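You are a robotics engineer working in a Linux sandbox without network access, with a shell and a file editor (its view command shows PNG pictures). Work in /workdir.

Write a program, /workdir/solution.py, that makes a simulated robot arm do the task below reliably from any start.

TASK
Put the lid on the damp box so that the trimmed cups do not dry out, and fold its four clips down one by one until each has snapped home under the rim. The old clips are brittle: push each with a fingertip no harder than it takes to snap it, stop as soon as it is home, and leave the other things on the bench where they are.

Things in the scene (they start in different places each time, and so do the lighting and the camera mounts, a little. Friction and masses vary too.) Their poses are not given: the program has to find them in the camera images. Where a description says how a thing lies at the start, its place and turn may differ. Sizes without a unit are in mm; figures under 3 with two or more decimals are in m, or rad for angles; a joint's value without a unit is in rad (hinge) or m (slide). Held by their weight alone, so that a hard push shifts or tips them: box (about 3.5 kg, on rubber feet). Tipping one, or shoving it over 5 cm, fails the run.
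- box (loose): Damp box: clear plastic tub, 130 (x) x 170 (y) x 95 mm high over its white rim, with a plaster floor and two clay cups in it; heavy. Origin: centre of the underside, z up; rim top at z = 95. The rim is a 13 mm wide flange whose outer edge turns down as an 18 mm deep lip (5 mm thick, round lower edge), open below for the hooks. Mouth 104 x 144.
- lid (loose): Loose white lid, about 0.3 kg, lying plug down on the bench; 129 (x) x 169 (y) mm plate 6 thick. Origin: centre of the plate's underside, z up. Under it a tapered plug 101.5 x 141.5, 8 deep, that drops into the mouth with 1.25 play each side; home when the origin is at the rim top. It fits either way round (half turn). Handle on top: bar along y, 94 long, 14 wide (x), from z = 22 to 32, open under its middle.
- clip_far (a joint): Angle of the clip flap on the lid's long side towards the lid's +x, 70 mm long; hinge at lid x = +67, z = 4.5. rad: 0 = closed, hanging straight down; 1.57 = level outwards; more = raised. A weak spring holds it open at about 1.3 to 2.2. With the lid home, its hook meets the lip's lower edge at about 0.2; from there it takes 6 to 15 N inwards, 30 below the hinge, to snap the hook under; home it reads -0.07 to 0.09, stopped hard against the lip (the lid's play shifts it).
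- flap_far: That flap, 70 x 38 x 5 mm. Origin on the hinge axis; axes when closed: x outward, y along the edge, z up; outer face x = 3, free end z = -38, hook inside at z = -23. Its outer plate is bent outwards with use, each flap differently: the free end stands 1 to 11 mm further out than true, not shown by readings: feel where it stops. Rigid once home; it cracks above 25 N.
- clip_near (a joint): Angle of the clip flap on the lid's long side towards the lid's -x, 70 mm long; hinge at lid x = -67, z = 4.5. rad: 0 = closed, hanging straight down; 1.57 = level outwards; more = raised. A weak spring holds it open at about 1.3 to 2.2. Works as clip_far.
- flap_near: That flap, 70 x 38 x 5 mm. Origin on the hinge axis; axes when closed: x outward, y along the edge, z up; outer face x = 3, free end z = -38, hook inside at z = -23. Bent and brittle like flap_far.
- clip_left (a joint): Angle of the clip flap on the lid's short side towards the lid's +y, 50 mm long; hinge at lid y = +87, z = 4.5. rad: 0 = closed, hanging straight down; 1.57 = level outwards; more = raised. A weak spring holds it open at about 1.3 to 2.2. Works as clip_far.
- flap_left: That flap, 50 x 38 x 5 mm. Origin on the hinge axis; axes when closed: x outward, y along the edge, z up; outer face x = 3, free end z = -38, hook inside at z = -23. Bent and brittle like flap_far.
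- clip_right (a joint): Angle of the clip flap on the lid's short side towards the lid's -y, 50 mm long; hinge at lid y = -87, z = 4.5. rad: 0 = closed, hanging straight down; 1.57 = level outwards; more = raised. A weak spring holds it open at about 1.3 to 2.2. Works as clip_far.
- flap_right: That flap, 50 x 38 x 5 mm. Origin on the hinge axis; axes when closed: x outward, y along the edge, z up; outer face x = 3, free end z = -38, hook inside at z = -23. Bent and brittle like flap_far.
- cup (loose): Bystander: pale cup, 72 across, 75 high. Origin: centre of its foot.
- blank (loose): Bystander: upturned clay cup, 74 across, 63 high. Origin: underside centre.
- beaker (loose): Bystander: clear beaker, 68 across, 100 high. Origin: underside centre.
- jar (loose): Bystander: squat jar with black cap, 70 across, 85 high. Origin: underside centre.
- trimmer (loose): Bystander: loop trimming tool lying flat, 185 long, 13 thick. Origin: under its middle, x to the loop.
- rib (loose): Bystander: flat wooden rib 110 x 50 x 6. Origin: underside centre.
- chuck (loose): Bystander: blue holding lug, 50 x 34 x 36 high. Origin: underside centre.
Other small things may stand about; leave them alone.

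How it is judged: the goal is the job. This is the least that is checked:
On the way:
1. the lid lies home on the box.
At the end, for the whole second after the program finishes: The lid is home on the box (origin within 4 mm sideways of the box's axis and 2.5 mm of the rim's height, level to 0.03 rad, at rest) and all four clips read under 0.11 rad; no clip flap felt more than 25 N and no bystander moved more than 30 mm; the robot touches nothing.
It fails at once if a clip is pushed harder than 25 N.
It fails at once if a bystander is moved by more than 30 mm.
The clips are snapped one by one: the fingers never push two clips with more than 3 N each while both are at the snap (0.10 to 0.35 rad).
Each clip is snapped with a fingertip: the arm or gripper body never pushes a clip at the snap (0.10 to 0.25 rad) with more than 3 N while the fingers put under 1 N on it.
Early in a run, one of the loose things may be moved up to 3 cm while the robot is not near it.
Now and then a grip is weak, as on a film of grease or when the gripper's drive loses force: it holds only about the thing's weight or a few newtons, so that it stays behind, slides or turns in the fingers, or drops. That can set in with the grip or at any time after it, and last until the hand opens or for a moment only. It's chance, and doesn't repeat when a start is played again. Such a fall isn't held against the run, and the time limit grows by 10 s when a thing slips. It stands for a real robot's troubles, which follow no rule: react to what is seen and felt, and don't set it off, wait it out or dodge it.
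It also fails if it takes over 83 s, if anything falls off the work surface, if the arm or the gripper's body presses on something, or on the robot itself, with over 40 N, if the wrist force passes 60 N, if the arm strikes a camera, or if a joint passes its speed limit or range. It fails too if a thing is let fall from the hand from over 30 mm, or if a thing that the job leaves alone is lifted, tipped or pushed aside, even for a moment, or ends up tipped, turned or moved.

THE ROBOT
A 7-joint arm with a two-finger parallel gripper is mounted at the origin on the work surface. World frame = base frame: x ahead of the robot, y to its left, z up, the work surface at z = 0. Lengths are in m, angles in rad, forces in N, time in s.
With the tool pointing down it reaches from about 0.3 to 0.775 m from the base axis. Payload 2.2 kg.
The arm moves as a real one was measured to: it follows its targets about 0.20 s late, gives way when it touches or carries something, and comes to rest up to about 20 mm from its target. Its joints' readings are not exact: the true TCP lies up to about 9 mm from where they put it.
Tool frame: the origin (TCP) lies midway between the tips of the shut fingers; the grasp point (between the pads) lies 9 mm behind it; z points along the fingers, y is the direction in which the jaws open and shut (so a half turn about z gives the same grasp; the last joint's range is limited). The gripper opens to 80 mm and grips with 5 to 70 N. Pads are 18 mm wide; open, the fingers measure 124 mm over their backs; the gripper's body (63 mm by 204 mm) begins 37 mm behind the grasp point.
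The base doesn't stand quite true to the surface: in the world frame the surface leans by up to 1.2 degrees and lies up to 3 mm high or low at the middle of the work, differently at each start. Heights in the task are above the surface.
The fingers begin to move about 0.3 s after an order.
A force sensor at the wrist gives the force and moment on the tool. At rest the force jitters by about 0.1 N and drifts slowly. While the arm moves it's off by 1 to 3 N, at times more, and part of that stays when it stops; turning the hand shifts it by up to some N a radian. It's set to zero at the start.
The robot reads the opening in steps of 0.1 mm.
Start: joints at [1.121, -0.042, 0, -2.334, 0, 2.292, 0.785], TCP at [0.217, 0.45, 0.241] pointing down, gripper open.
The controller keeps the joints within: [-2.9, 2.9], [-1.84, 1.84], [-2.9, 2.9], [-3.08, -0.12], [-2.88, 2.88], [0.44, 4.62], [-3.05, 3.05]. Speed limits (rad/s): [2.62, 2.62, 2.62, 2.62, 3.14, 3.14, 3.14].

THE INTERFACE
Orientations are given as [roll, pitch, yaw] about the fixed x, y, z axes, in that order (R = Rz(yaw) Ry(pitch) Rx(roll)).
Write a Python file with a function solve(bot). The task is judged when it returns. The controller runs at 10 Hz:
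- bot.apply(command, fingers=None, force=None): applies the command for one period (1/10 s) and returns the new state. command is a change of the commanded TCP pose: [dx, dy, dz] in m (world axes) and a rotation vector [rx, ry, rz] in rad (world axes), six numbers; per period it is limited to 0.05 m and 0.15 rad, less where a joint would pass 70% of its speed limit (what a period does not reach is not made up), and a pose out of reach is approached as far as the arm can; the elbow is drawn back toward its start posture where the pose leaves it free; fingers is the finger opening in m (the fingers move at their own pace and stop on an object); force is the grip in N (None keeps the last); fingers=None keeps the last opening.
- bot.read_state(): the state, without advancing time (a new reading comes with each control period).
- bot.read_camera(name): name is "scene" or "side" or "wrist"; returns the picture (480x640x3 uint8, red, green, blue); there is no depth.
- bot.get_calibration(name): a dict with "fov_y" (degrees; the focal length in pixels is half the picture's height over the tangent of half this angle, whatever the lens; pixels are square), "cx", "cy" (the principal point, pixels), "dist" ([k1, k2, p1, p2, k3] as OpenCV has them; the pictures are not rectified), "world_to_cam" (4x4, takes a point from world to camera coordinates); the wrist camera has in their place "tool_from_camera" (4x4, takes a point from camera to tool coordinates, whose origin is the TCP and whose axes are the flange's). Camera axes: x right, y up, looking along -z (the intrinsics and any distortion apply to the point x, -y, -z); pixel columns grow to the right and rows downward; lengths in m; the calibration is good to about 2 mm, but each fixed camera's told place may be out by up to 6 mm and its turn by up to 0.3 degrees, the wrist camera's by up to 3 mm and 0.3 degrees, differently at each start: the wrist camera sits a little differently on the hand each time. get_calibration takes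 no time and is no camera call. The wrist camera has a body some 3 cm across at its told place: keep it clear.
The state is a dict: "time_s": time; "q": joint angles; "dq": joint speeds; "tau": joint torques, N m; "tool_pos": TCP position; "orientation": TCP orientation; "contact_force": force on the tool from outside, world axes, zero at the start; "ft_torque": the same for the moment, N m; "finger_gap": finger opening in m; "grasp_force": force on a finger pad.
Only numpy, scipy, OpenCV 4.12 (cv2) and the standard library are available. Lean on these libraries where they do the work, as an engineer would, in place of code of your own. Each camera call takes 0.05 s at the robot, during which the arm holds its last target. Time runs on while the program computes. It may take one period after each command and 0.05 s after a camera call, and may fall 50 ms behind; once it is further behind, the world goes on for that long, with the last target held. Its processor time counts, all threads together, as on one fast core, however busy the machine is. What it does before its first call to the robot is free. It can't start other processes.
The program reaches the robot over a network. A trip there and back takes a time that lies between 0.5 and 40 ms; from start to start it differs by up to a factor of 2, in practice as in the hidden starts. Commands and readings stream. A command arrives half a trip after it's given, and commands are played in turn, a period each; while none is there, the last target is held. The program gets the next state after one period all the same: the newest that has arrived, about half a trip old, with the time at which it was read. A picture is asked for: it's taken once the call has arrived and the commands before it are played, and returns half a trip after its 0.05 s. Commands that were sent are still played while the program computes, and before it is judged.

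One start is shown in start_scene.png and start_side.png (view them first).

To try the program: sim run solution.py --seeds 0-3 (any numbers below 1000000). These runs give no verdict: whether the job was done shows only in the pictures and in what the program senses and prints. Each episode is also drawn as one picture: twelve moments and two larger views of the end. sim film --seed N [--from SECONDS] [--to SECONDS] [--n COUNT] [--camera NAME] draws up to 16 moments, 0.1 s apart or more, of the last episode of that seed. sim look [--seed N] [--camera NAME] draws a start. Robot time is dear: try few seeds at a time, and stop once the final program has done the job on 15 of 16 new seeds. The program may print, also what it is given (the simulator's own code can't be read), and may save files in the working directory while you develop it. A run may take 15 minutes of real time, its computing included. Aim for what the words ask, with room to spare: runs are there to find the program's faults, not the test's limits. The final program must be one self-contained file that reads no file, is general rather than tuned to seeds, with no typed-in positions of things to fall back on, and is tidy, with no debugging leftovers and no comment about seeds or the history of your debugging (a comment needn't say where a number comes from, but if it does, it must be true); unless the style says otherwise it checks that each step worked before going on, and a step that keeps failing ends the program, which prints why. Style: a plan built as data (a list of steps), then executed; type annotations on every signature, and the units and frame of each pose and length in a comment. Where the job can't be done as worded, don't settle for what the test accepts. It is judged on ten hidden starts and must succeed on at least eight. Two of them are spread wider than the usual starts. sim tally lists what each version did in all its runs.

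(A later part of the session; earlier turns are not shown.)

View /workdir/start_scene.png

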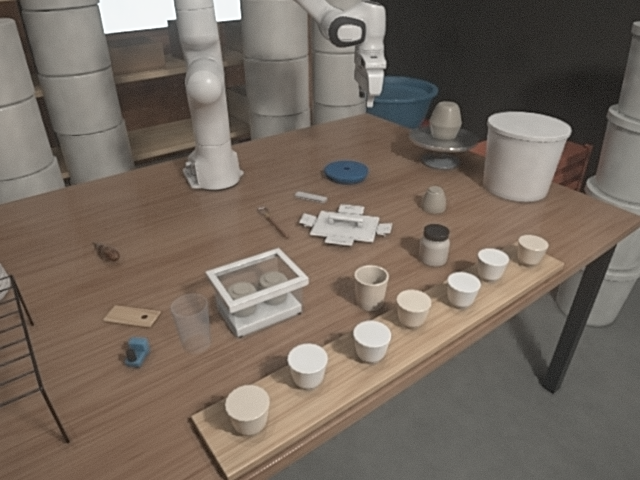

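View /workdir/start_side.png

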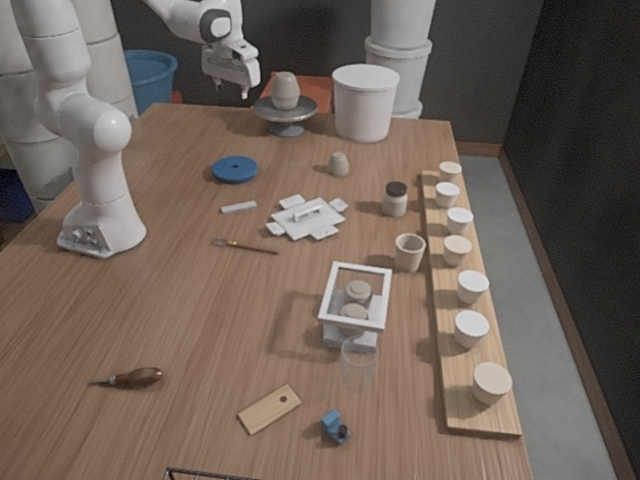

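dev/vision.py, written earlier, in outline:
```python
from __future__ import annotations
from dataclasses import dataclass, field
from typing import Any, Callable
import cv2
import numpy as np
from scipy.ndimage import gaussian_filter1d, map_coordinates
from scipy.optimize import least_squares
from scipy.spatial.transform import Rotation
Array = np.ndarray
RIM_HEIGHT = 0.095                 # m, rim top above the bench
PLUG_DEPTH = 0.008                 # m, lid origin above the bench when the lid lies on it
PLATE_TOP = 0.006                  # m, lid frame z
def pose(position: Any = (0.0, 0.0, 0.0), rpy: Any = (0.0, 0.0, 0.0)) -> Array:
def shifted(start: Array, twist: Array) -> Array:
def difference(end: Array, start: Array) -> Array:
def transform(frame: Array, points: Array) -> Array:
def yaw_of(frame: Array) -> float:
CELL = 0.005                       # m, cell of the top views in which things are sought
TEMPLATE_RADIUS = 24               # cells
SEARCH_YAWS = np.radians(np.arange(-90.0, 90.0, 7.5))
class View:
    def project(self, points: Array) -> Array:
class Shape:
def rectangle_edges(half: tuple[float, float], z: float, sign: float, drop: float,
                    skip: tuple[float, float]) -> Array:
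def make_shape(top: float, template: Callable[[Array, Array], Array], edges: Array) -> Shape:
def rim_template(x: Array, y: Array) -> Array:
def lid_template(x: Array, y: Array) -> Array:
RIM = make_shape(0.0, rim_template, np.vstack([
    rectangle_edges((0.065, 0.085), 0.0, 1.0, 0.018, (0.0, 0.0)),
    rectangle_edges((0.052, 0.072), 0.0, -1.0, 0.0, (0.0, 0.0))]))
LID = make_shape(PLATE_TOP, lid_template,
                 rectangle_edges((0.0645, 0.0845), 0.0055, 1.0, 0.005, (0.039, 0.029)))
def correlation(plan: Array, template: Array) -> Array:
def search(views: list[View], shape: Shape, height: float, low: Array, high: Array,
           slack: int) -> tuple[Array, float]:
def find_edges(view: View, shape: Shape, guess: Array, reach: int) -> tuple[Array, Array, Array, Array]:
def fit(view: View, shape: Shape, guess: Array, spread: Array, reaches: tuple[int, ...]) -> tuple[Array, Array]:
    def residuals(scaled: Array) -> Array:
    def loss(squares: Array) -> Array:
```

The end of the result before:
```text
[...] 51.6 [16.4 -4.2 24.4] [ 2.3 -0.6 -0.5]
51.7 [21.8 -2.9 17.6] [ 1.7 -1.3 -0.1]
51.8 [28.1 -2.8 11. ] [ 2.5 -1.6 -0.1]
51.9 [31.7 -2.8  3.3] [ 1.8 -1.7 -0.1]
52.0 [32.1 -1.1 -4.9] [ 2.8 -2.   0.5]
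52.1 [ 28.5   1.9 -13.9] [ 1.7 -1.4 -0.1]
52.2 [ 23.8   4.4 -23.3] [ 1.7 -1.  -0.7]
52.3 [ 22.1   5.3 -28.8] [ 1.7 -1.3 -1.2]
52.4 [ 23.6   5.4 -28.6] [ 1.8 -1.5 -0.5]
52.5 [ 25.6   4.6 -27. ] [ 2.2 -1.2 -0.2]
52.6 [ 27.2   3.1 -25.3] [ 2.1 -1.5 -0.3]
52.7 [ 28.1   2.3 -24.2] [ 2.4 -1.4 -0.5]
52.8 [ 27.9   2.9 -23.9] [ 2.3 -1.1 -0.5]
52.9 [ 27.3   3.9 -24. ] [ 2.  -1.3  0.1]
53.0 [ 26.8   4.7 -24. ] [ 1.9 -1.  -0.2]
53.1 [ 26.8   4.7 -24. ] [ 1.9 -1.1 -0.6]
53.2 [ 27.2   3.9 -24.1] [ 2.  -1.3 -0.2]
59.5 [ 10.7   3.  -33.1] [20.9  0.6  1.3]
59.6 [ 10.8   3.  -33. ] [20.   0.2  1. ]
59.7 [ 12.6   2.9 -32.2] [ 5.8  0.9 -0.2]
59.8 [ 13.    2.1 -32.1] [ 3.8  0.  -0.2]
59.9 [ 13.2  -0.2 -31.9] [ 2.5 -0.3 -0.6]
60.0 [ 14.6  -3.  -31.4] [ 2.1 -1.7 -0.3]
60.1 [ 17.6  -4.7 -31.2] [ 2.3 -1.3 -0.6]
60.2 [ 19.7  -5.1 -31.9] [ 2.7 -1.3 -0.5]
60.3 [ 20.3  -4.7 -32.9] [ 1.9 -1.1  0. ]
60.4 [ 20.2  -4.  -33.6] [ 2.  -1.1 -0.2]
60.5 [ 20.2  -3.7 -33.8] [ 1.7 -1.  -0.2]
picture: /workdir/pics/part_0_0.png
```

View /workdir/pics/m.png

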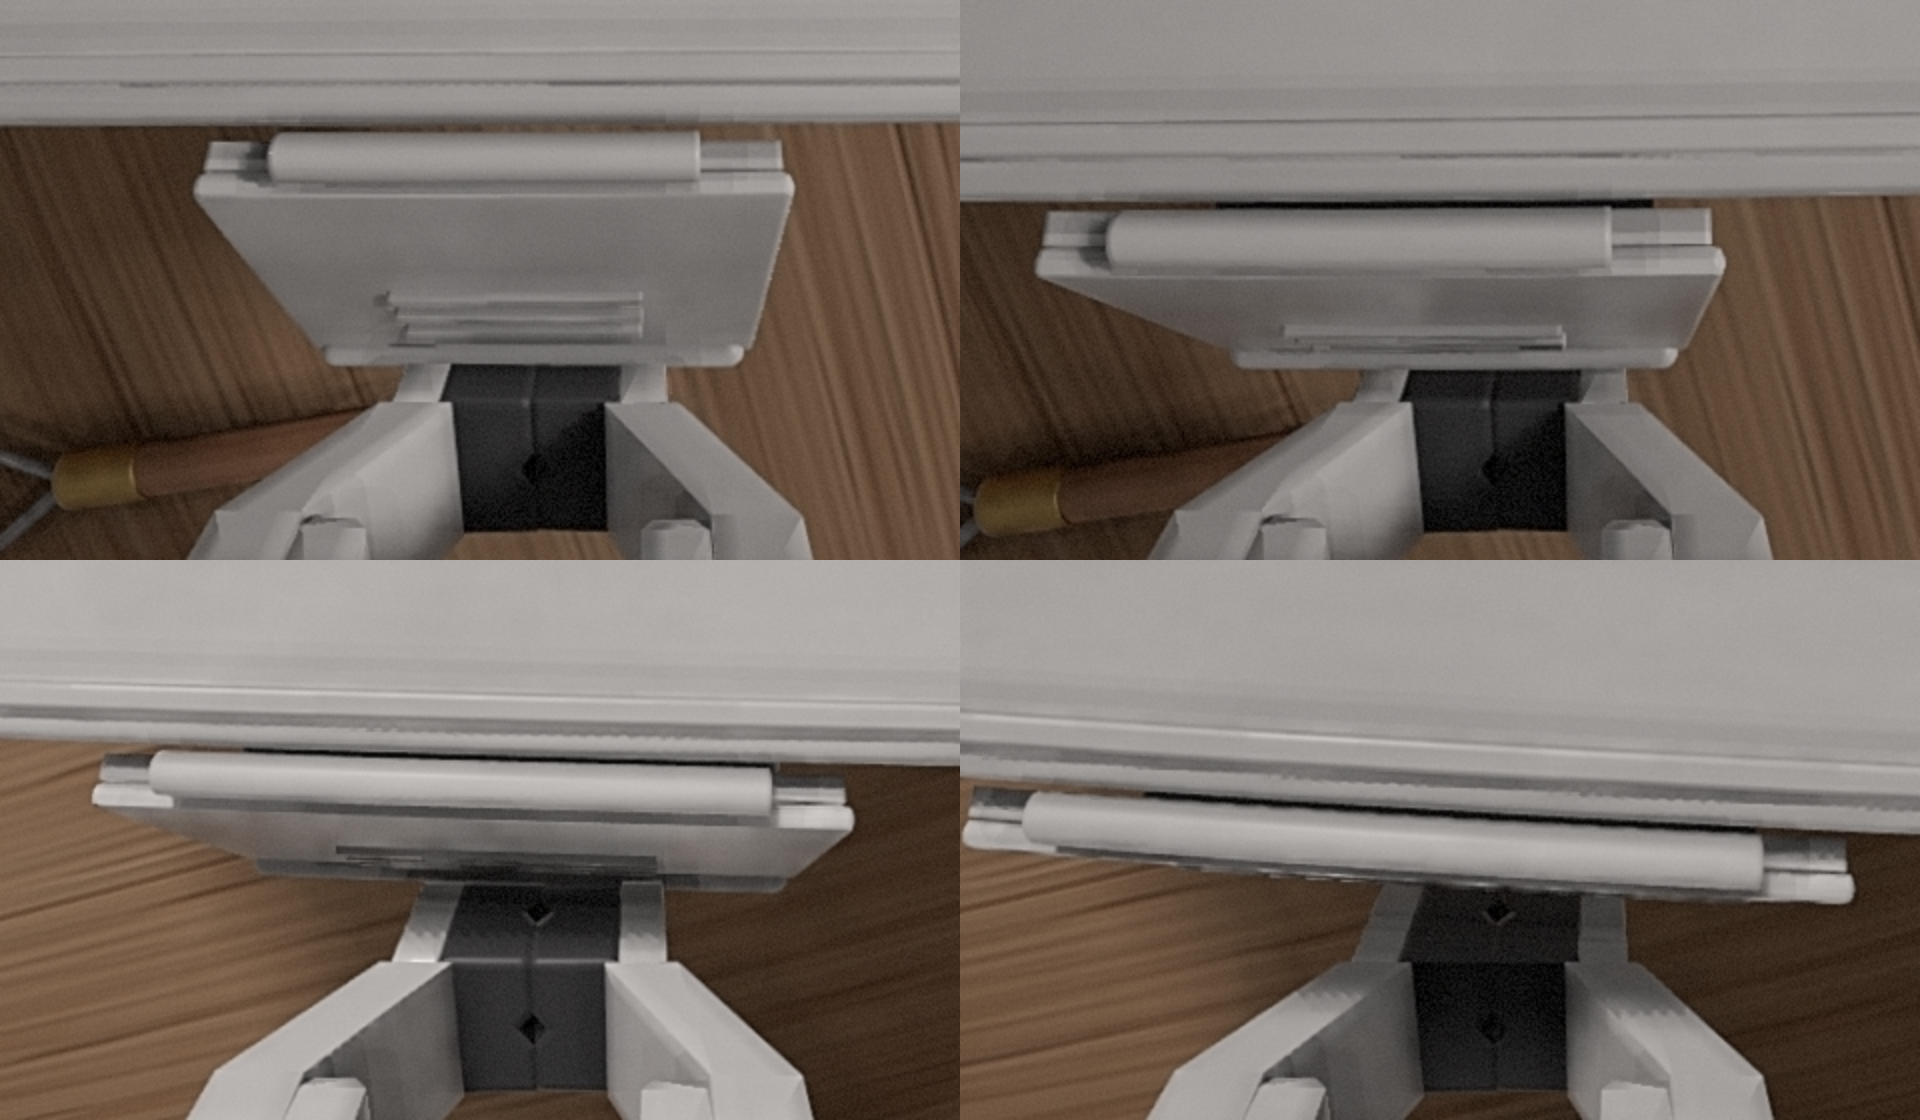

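```bash
cd /workdir; cat > dev/a2.py <<'E'
import sys,pickle,glob; sys.path.insert(0,'dev')
from vision import *
np.set_printoptions(precision=1,suppress=True,linewidth=200)
ims=[]
for f in sorted(glob.glob('dev/data/p1*'))+sorted(glob.glob('dev/data/s_*')):
    D=pickle.load(open(f,'rb')); n,i,s=D['shots'][2]; v=make_view(i,D['cal'][n],np.eye(4))
    im=cv2.resize(i[320:,:,::-1],None,fx=1.5,fy=1.5)
    for p in v.project(np.array([[x,y,z] for x in(-.009,.009) for y in(-.0402,.0402) for z in(0,-.018)])): cv2.circle(im,(int(p[0]*1.5),int((p[1]-320)*1.5)),2,(0,0,255),-1)
    ims.append(im)
cv2.imwrite('pics/m.png',np.vstack([np.hstack(ims[i:i+2]) for i in range(0,14,2)]))
D=pickle.load(open('dev/data/r_324541.pkl','rb'))
n,i,s=D['shots'][-1]; v=make_view(i,D['cal'][n],pose(s['tool_pos'],s['orientation']))
lid=pose((.5153,.1704,.1042),np.radians((-.1,-.3,-16.1)))
T,q=fit(v,LID,lid,np.array([.01,.01,.01,.02,.02,.1]),(8,3,2)); print(difference(T,lid)*1e3,q)
im=cv2.resize(i[:,:,::-1],None,fx=3,fy=3,interpolation=cv2.INTER_CUBIC)
for h,d,w in((np.pi/2,.087,.025),(-np.pi/2,.087,.025),(np.pi,.067,.035),(0,.067,.035)):
    H=T@pose(rpy=(0,0,h))@pose((d,0,.0045))
    for a,c in((0,(0,255,0)),(.2,(0,0,255)),(.4,(255,0,0))):
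      for y in(-w,w):
        P=v.project(transform(H@pose(rpy=(0,-a,0)),np.array([[.003,y,0],[.003,y,-.038]])))*3+1
        cv2.line(im,tuple(P[0].astype(int).tolist()),tuple(P[1].astype(int).tolist()),c,1)
cv2.imwrite('pics/m1.png',im[:1320,350:1450])
E
python3 dev/a2.py
```

View /workdir/pics/m.png

View /workdir/pics/m1.png

```text
[  0.8  -0.7   1.6 -30.9  14.4   0.2] [0.5 1.  1.  0.8]
```

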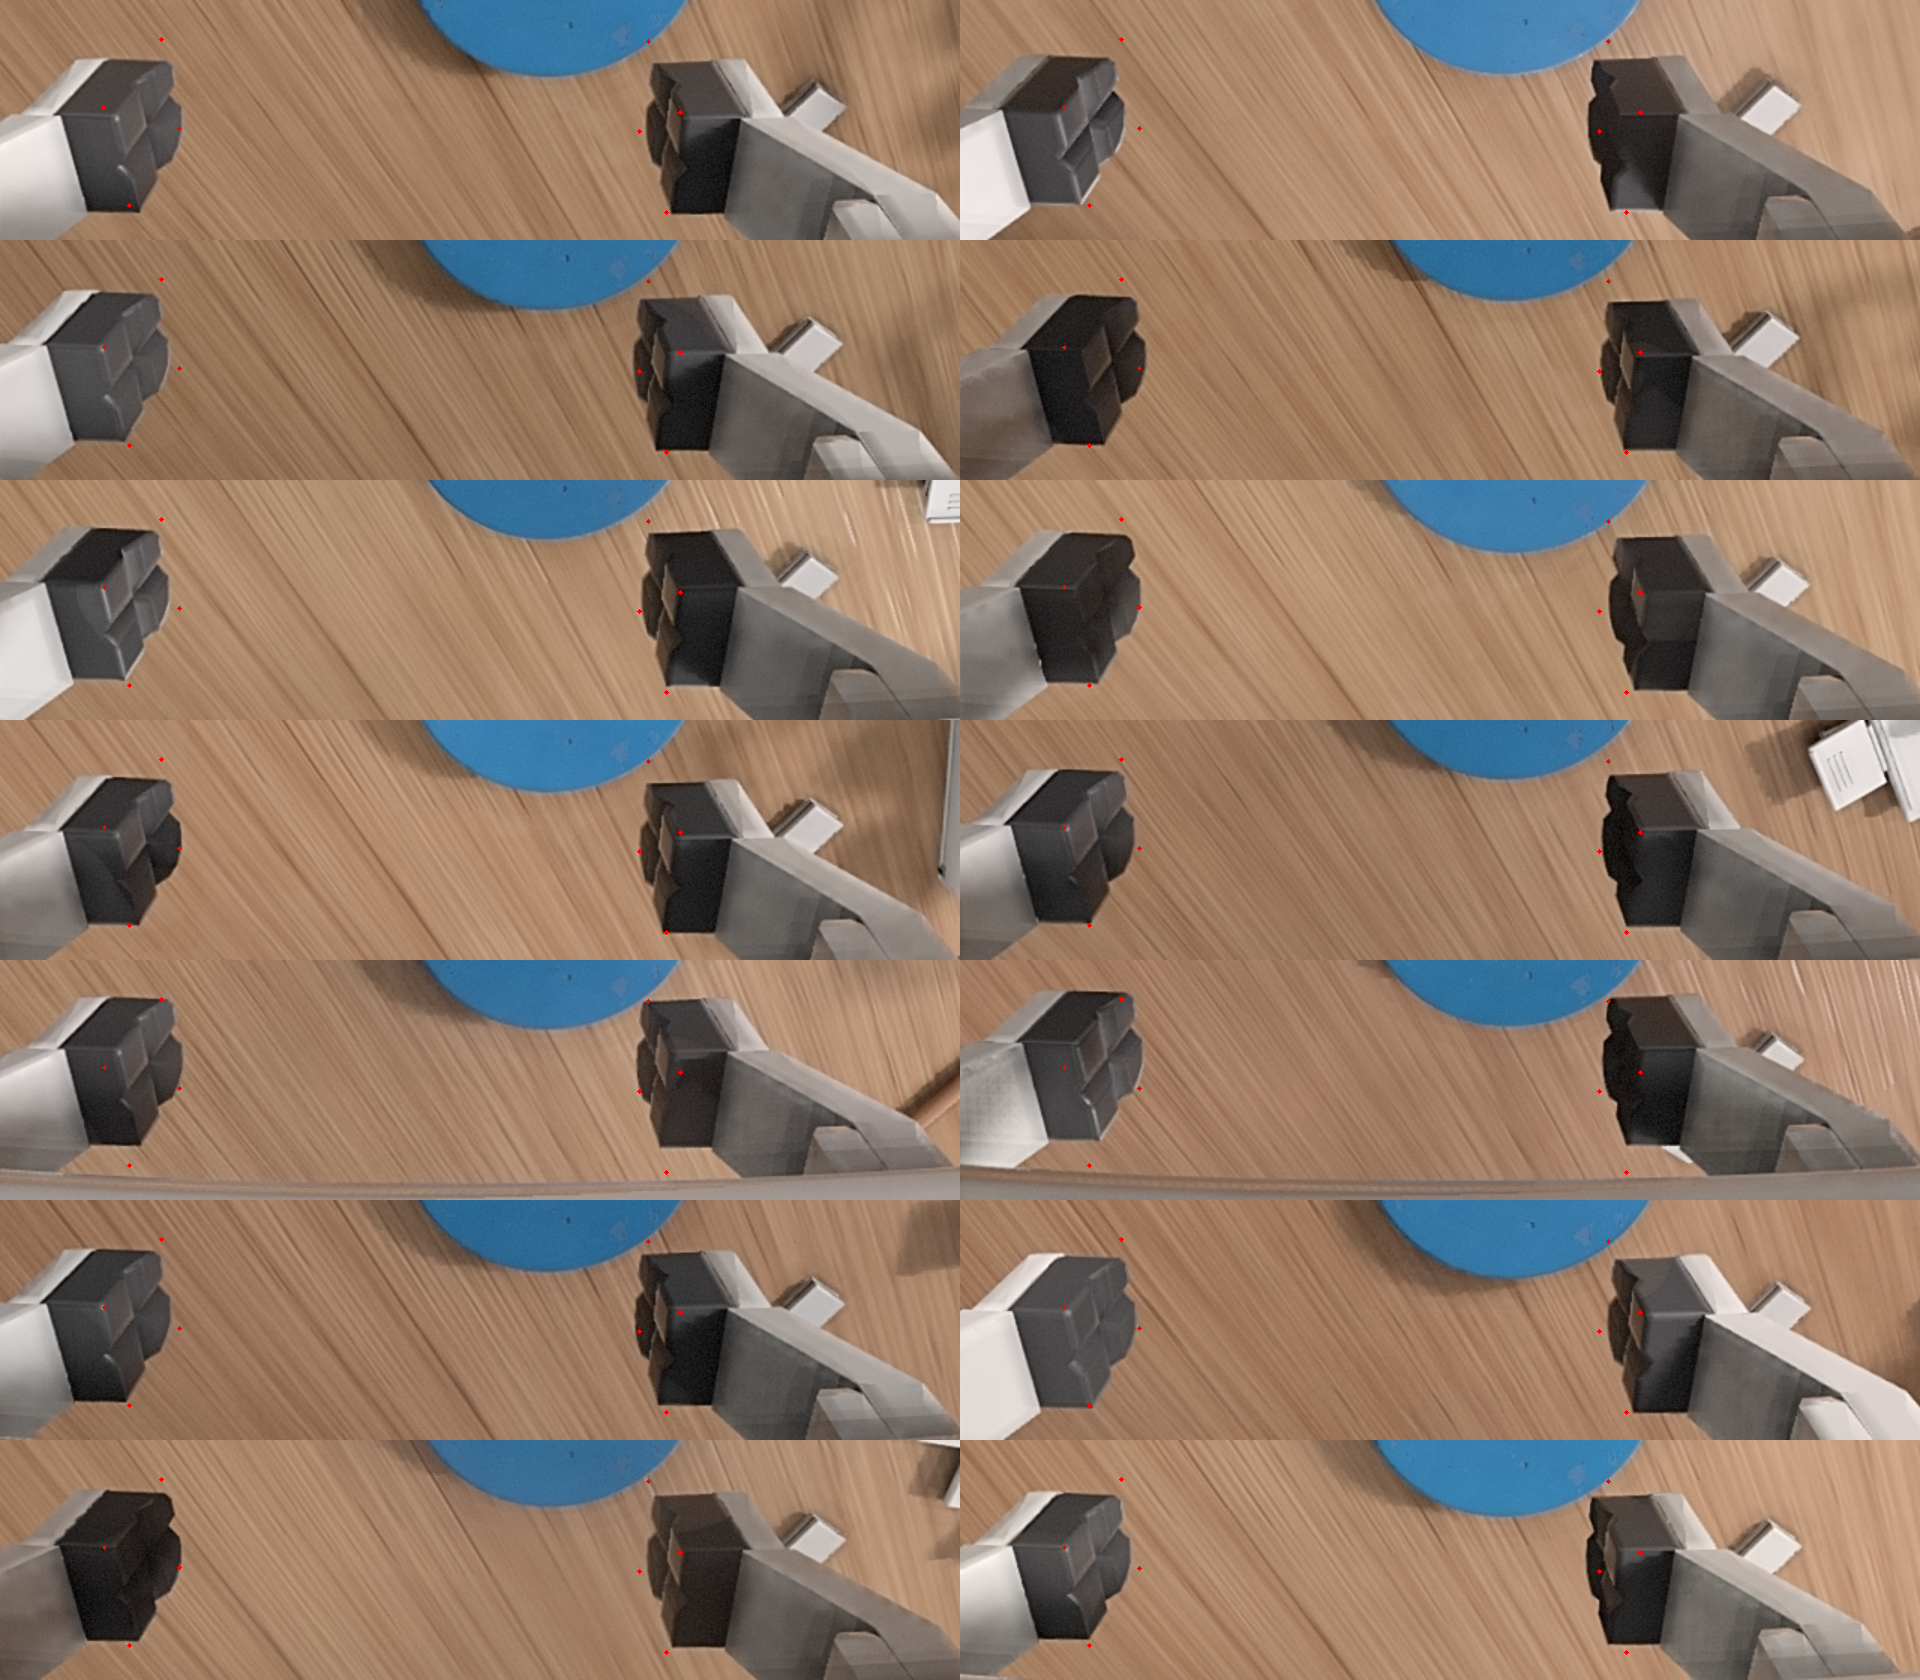

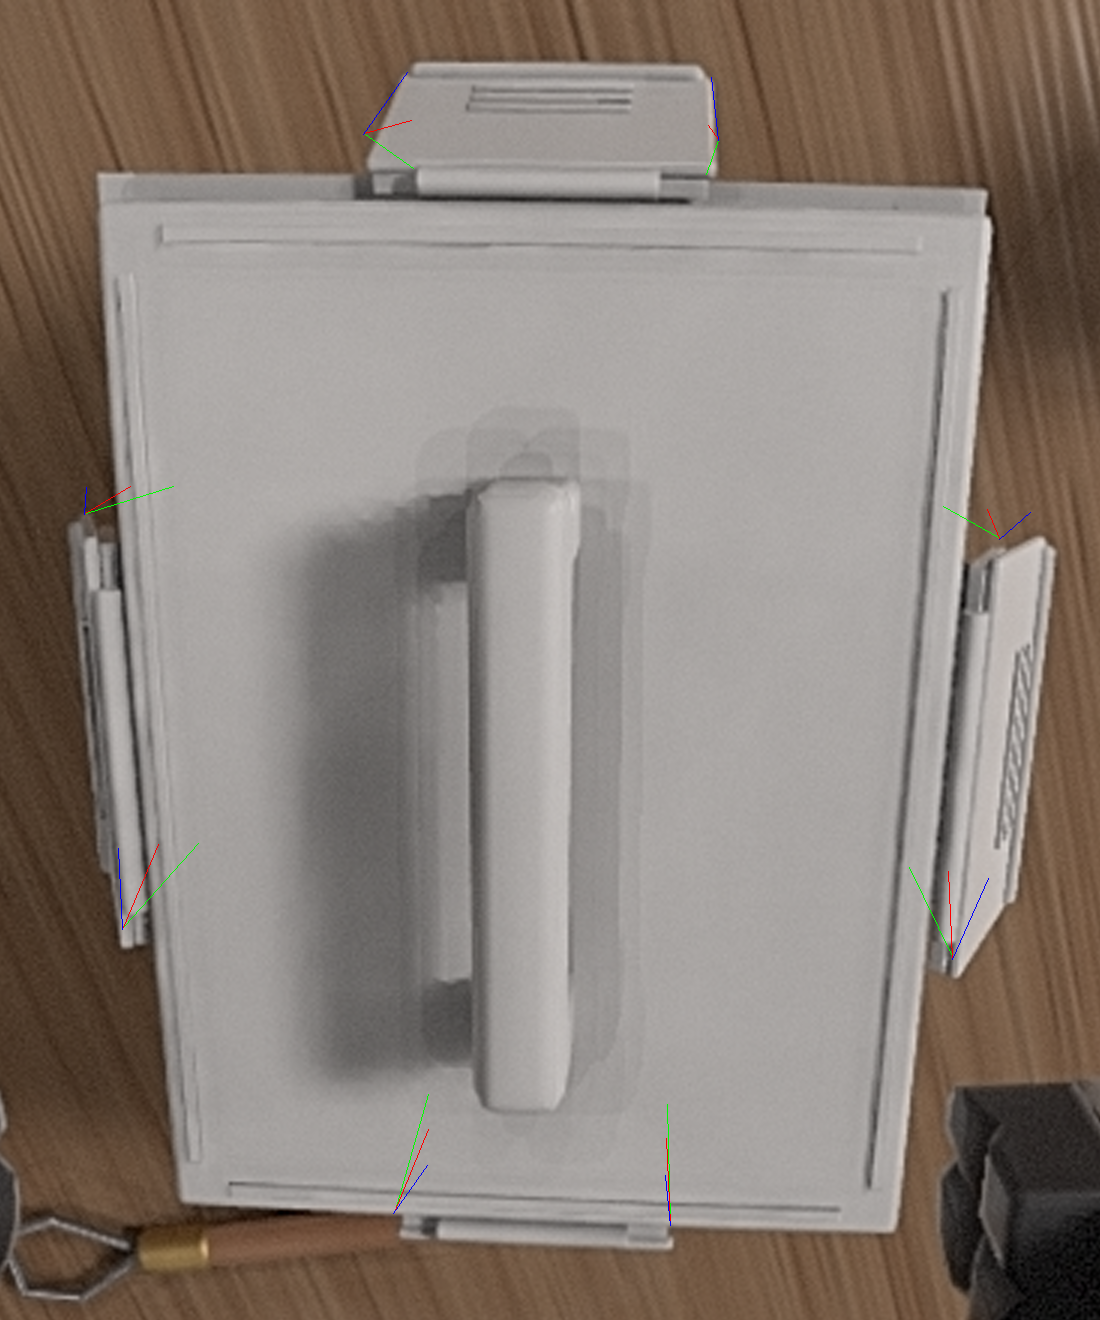

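```bash
cd /workdir; sim film --seed 0 --from 31 --to 42.5 --n 16 --camera wrist; sim film --seed 0 --from 31.6 --to 32.2 --n 4 --camera wrist;  ls -t pics | head -3
```

```text
picture: /workdir/pics/part_1_0.png
picture: /workdir/pics/part_2_0.png
part_2_0.png
part_1_0.png
m1.png
```

View /workdir/pics/part_1_0.png

View /workdir/pics/part_2_0.png

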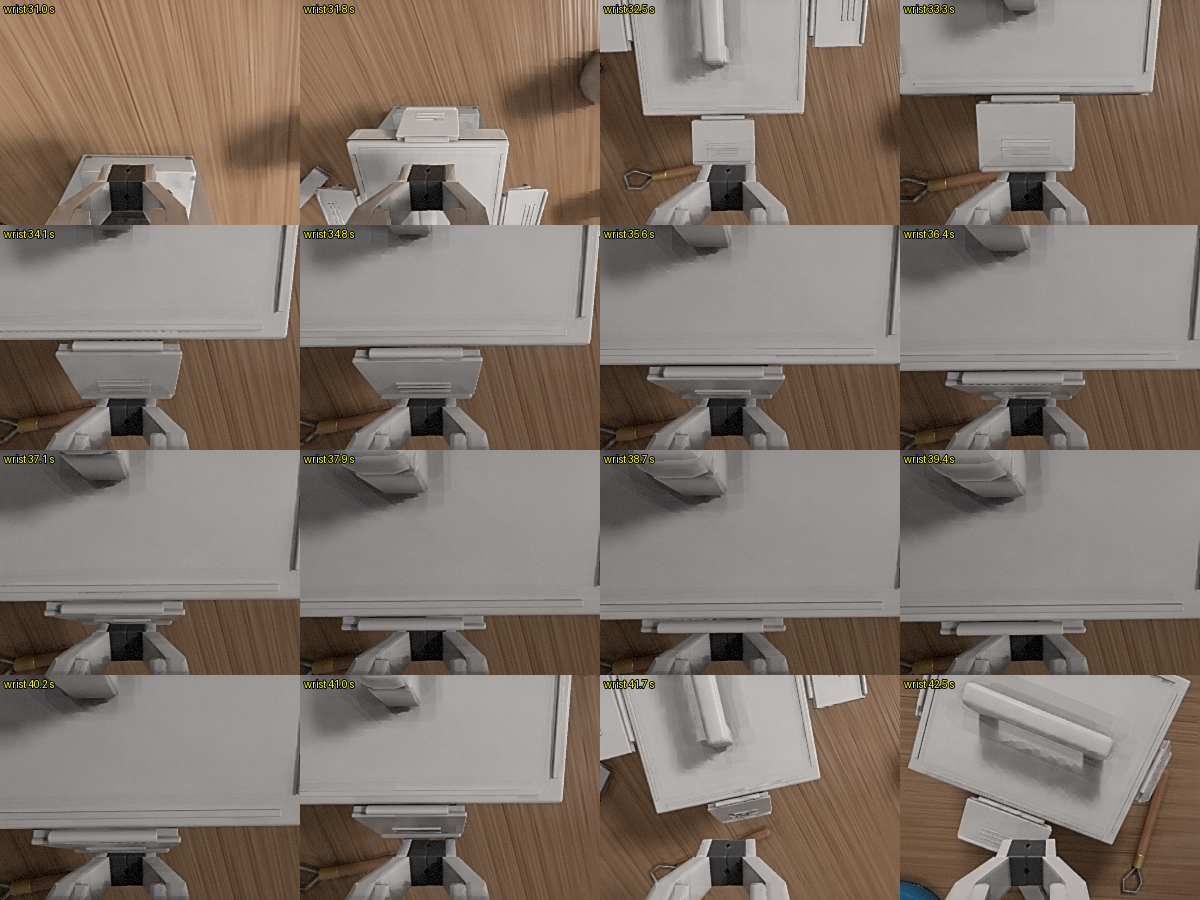

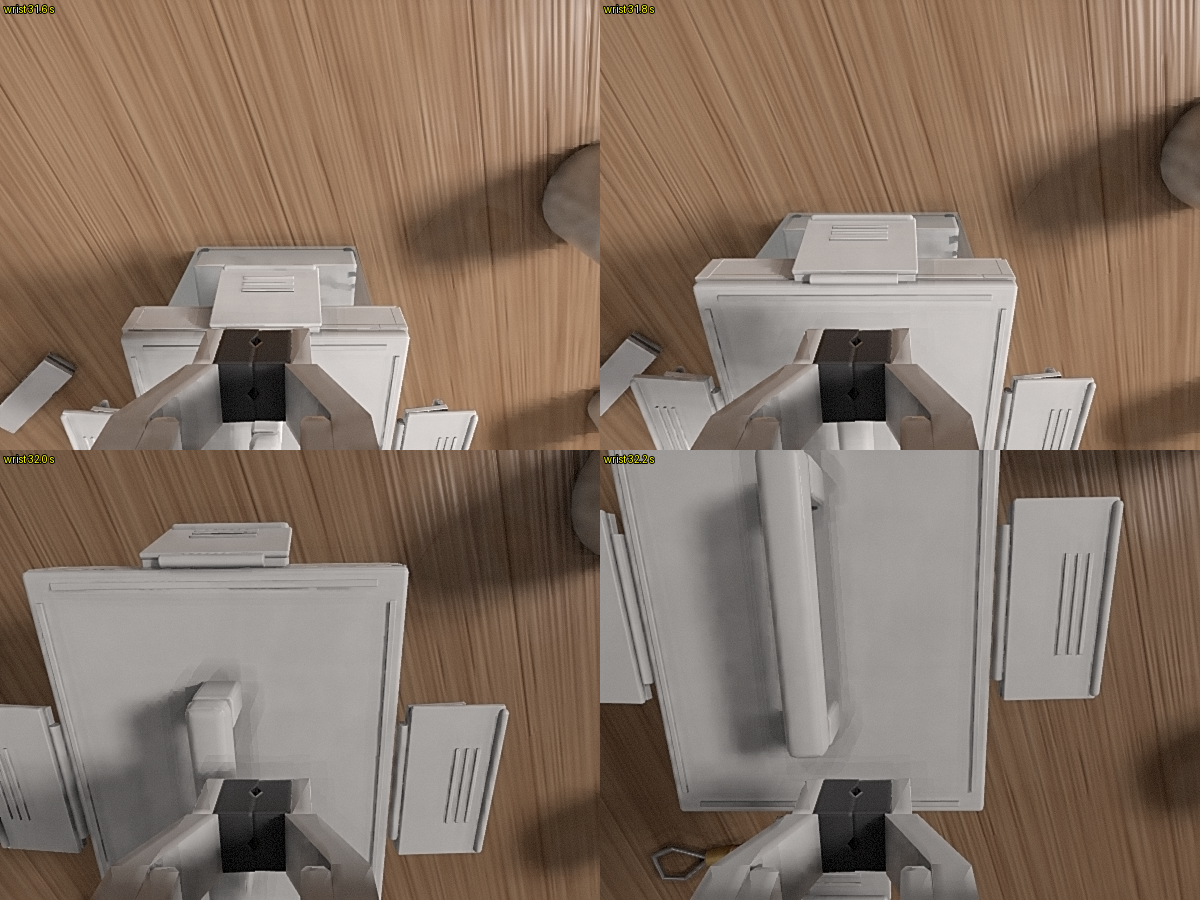

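```bash
cd /workdir; cat > dev/a3.py <<'E'
import sys,pickle,glob; sys.path.insert(0,'dev')
from vision import *
np.set_printoptions(precision=1,suppress=True,linewidth=200)
D=pickle.load(open('dev/data/r_324541.pkl','rb'))
W=[(i,s) for n,i,s in D['shots'] if n=='wrist']
lid=pose((.5153,.1704,.1031),np.radians((-.1,-.3,-16.1)))
i,s=W[-1]; v=make_view(i,D['cal']['wrist'],pose(s['tool_pos'],s['orientation']))
from scipy.optimize import least_squares
px=(np.array([[103,206],[992,217],[894,1231],[181,1200]])+(350,0)-1)/3
C=np.array([[-.0645,.0845,.0055],[.0645,.0845,.0055],[.0645,-.0845,.0055],[-.0645,-.0845,.0055]])
r=least_squares(lambda x:(v.project(transform(lid@pose(x[:3],x[3:]),C))-px).ravel(),np.zeros(6)); print(r.x*1e3,r.fun)
def onplane(v,p,z):
    ray=np.r_[cv2.undistortPoints(np.array([[p]],float),v.intrinsics,v.distortion)[0,0],1]; T=np.linalg.inv(lid)@v.camera; d=T[:3,:3]@ray
    return (T[:3,3]+d*(z-T[2,3])/d[2])*1e3
print('rim corners',[onplane(v,(np.array(p)+(350,0)-1)/3,0) for p in([99,173],[987,189])])
print('camera',transform(np.linalg.inv(lid),v.camera[:3,3])*1e3)
# lid edge in close pictures
for k,p in((6,(240,262)),(7,(240,299)),(8,(240,309)),(9,(240,328))):
    i,s=W[k]; v=make_view(i,D['cal']['wrist'],pose(s['tool_pos'],s['orientation'])); print(k,onplane(v,p,.0055))
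E
python3 dev/a3.py; sim film --seed 0 --from 63.5 --to 63.6 --n 1 --camera scene;  sim film --seed 0 --from 63.5 --to 63.6 --n 1 --camera side; python3 -c "
import cv2,numpy as np
a=cv2.imread('pics/part_3_0.png');b=cv2.imread('pics/part_4_0.png');print(a.shape)
k=a.shape[1]/640
f=lambda a,x,y:cv2.resize(a[int(y*k):int((y+100)*k),int(x*k):int((x+120)*k)],(960,800),interpolation=cv2.INTER_CUBIC)
cv2.imwrite('pics/m.png',np.hstack([f(a,305,150),f(b,250,150)]))"
```

View /workdir/pics/m.png

```text
[  1.2  -4.5   2.6 -50.5  -1.7   4.1] [-0.1 -0.3 -0.2  0.4  0.4  0.1  0.1 -0.2]
rim corners [array([-65.4,  84.6,   0. ]), array([65.3, 84.6,  0. ])]
camera [ 18.3  68.2 199.9]
6 [ -3.9 -82.3   5.5]
7 [  1.8 -86.1   5.5]
8 [-72.    1.    5.5]
9 [-71.1  -0.4   5.5]
picture: /workdir/pics/part_3_0.png
picture: /workdir/pics/part_4_0.png
(450, 1200, 3)
```

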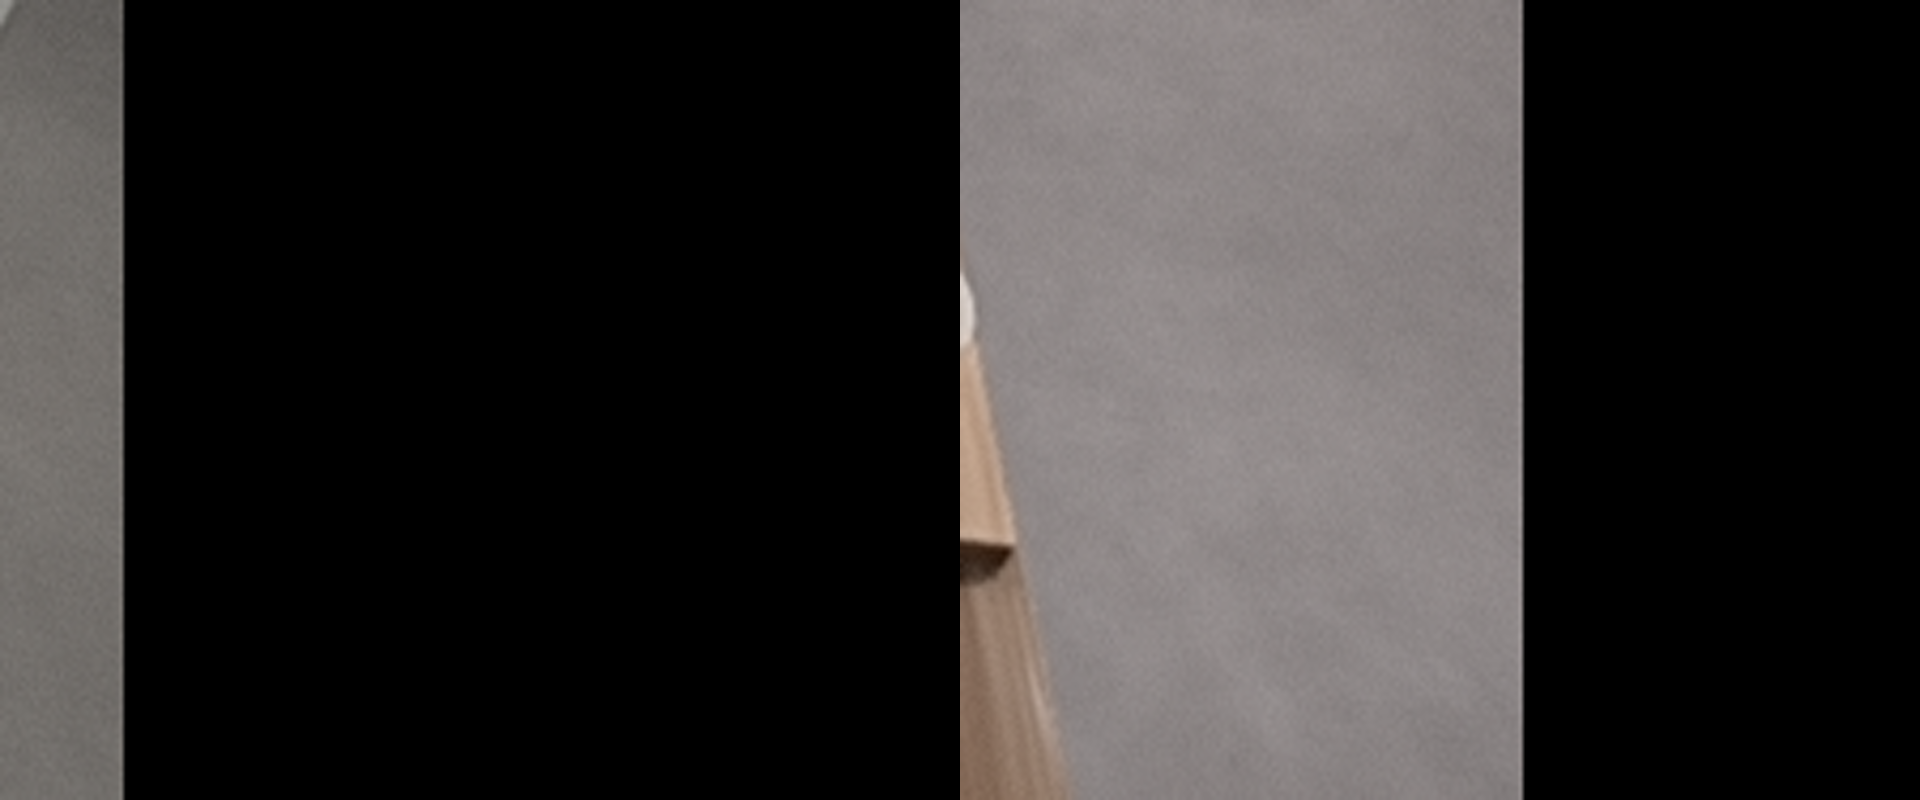

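```bash
cd /workdir; python3 -c "
import cv2,numpy as np
a=cv2.imread('pics/part_3_0.png');b=cv2.imread('pics/part_4_0.png')
k=600/640
f=lambda a,x,y:cv2.resize(a[int(y*k):int((y+100)*k),int(x*k):int((x+120)*k)],(960,800),interpolation=cv2.INTER_CUBIC)
cv2.imwrite('pics/m.png',np.hstack([f(a,305,150),f(b,250,145)]))"; sim film --seed 0 --from 40.9 --to 42.7 --n 4 --camera wrist; sim film --seed 0 --from 50 --to 63 --n 16 --camera wrist
```

View /workdir/pics/m.png

View /workdir/pics/part_5_0.png

```text
picture: /workdir/pics/part_5_0.png
picture: /workdir/pics/part_6_0.png
```

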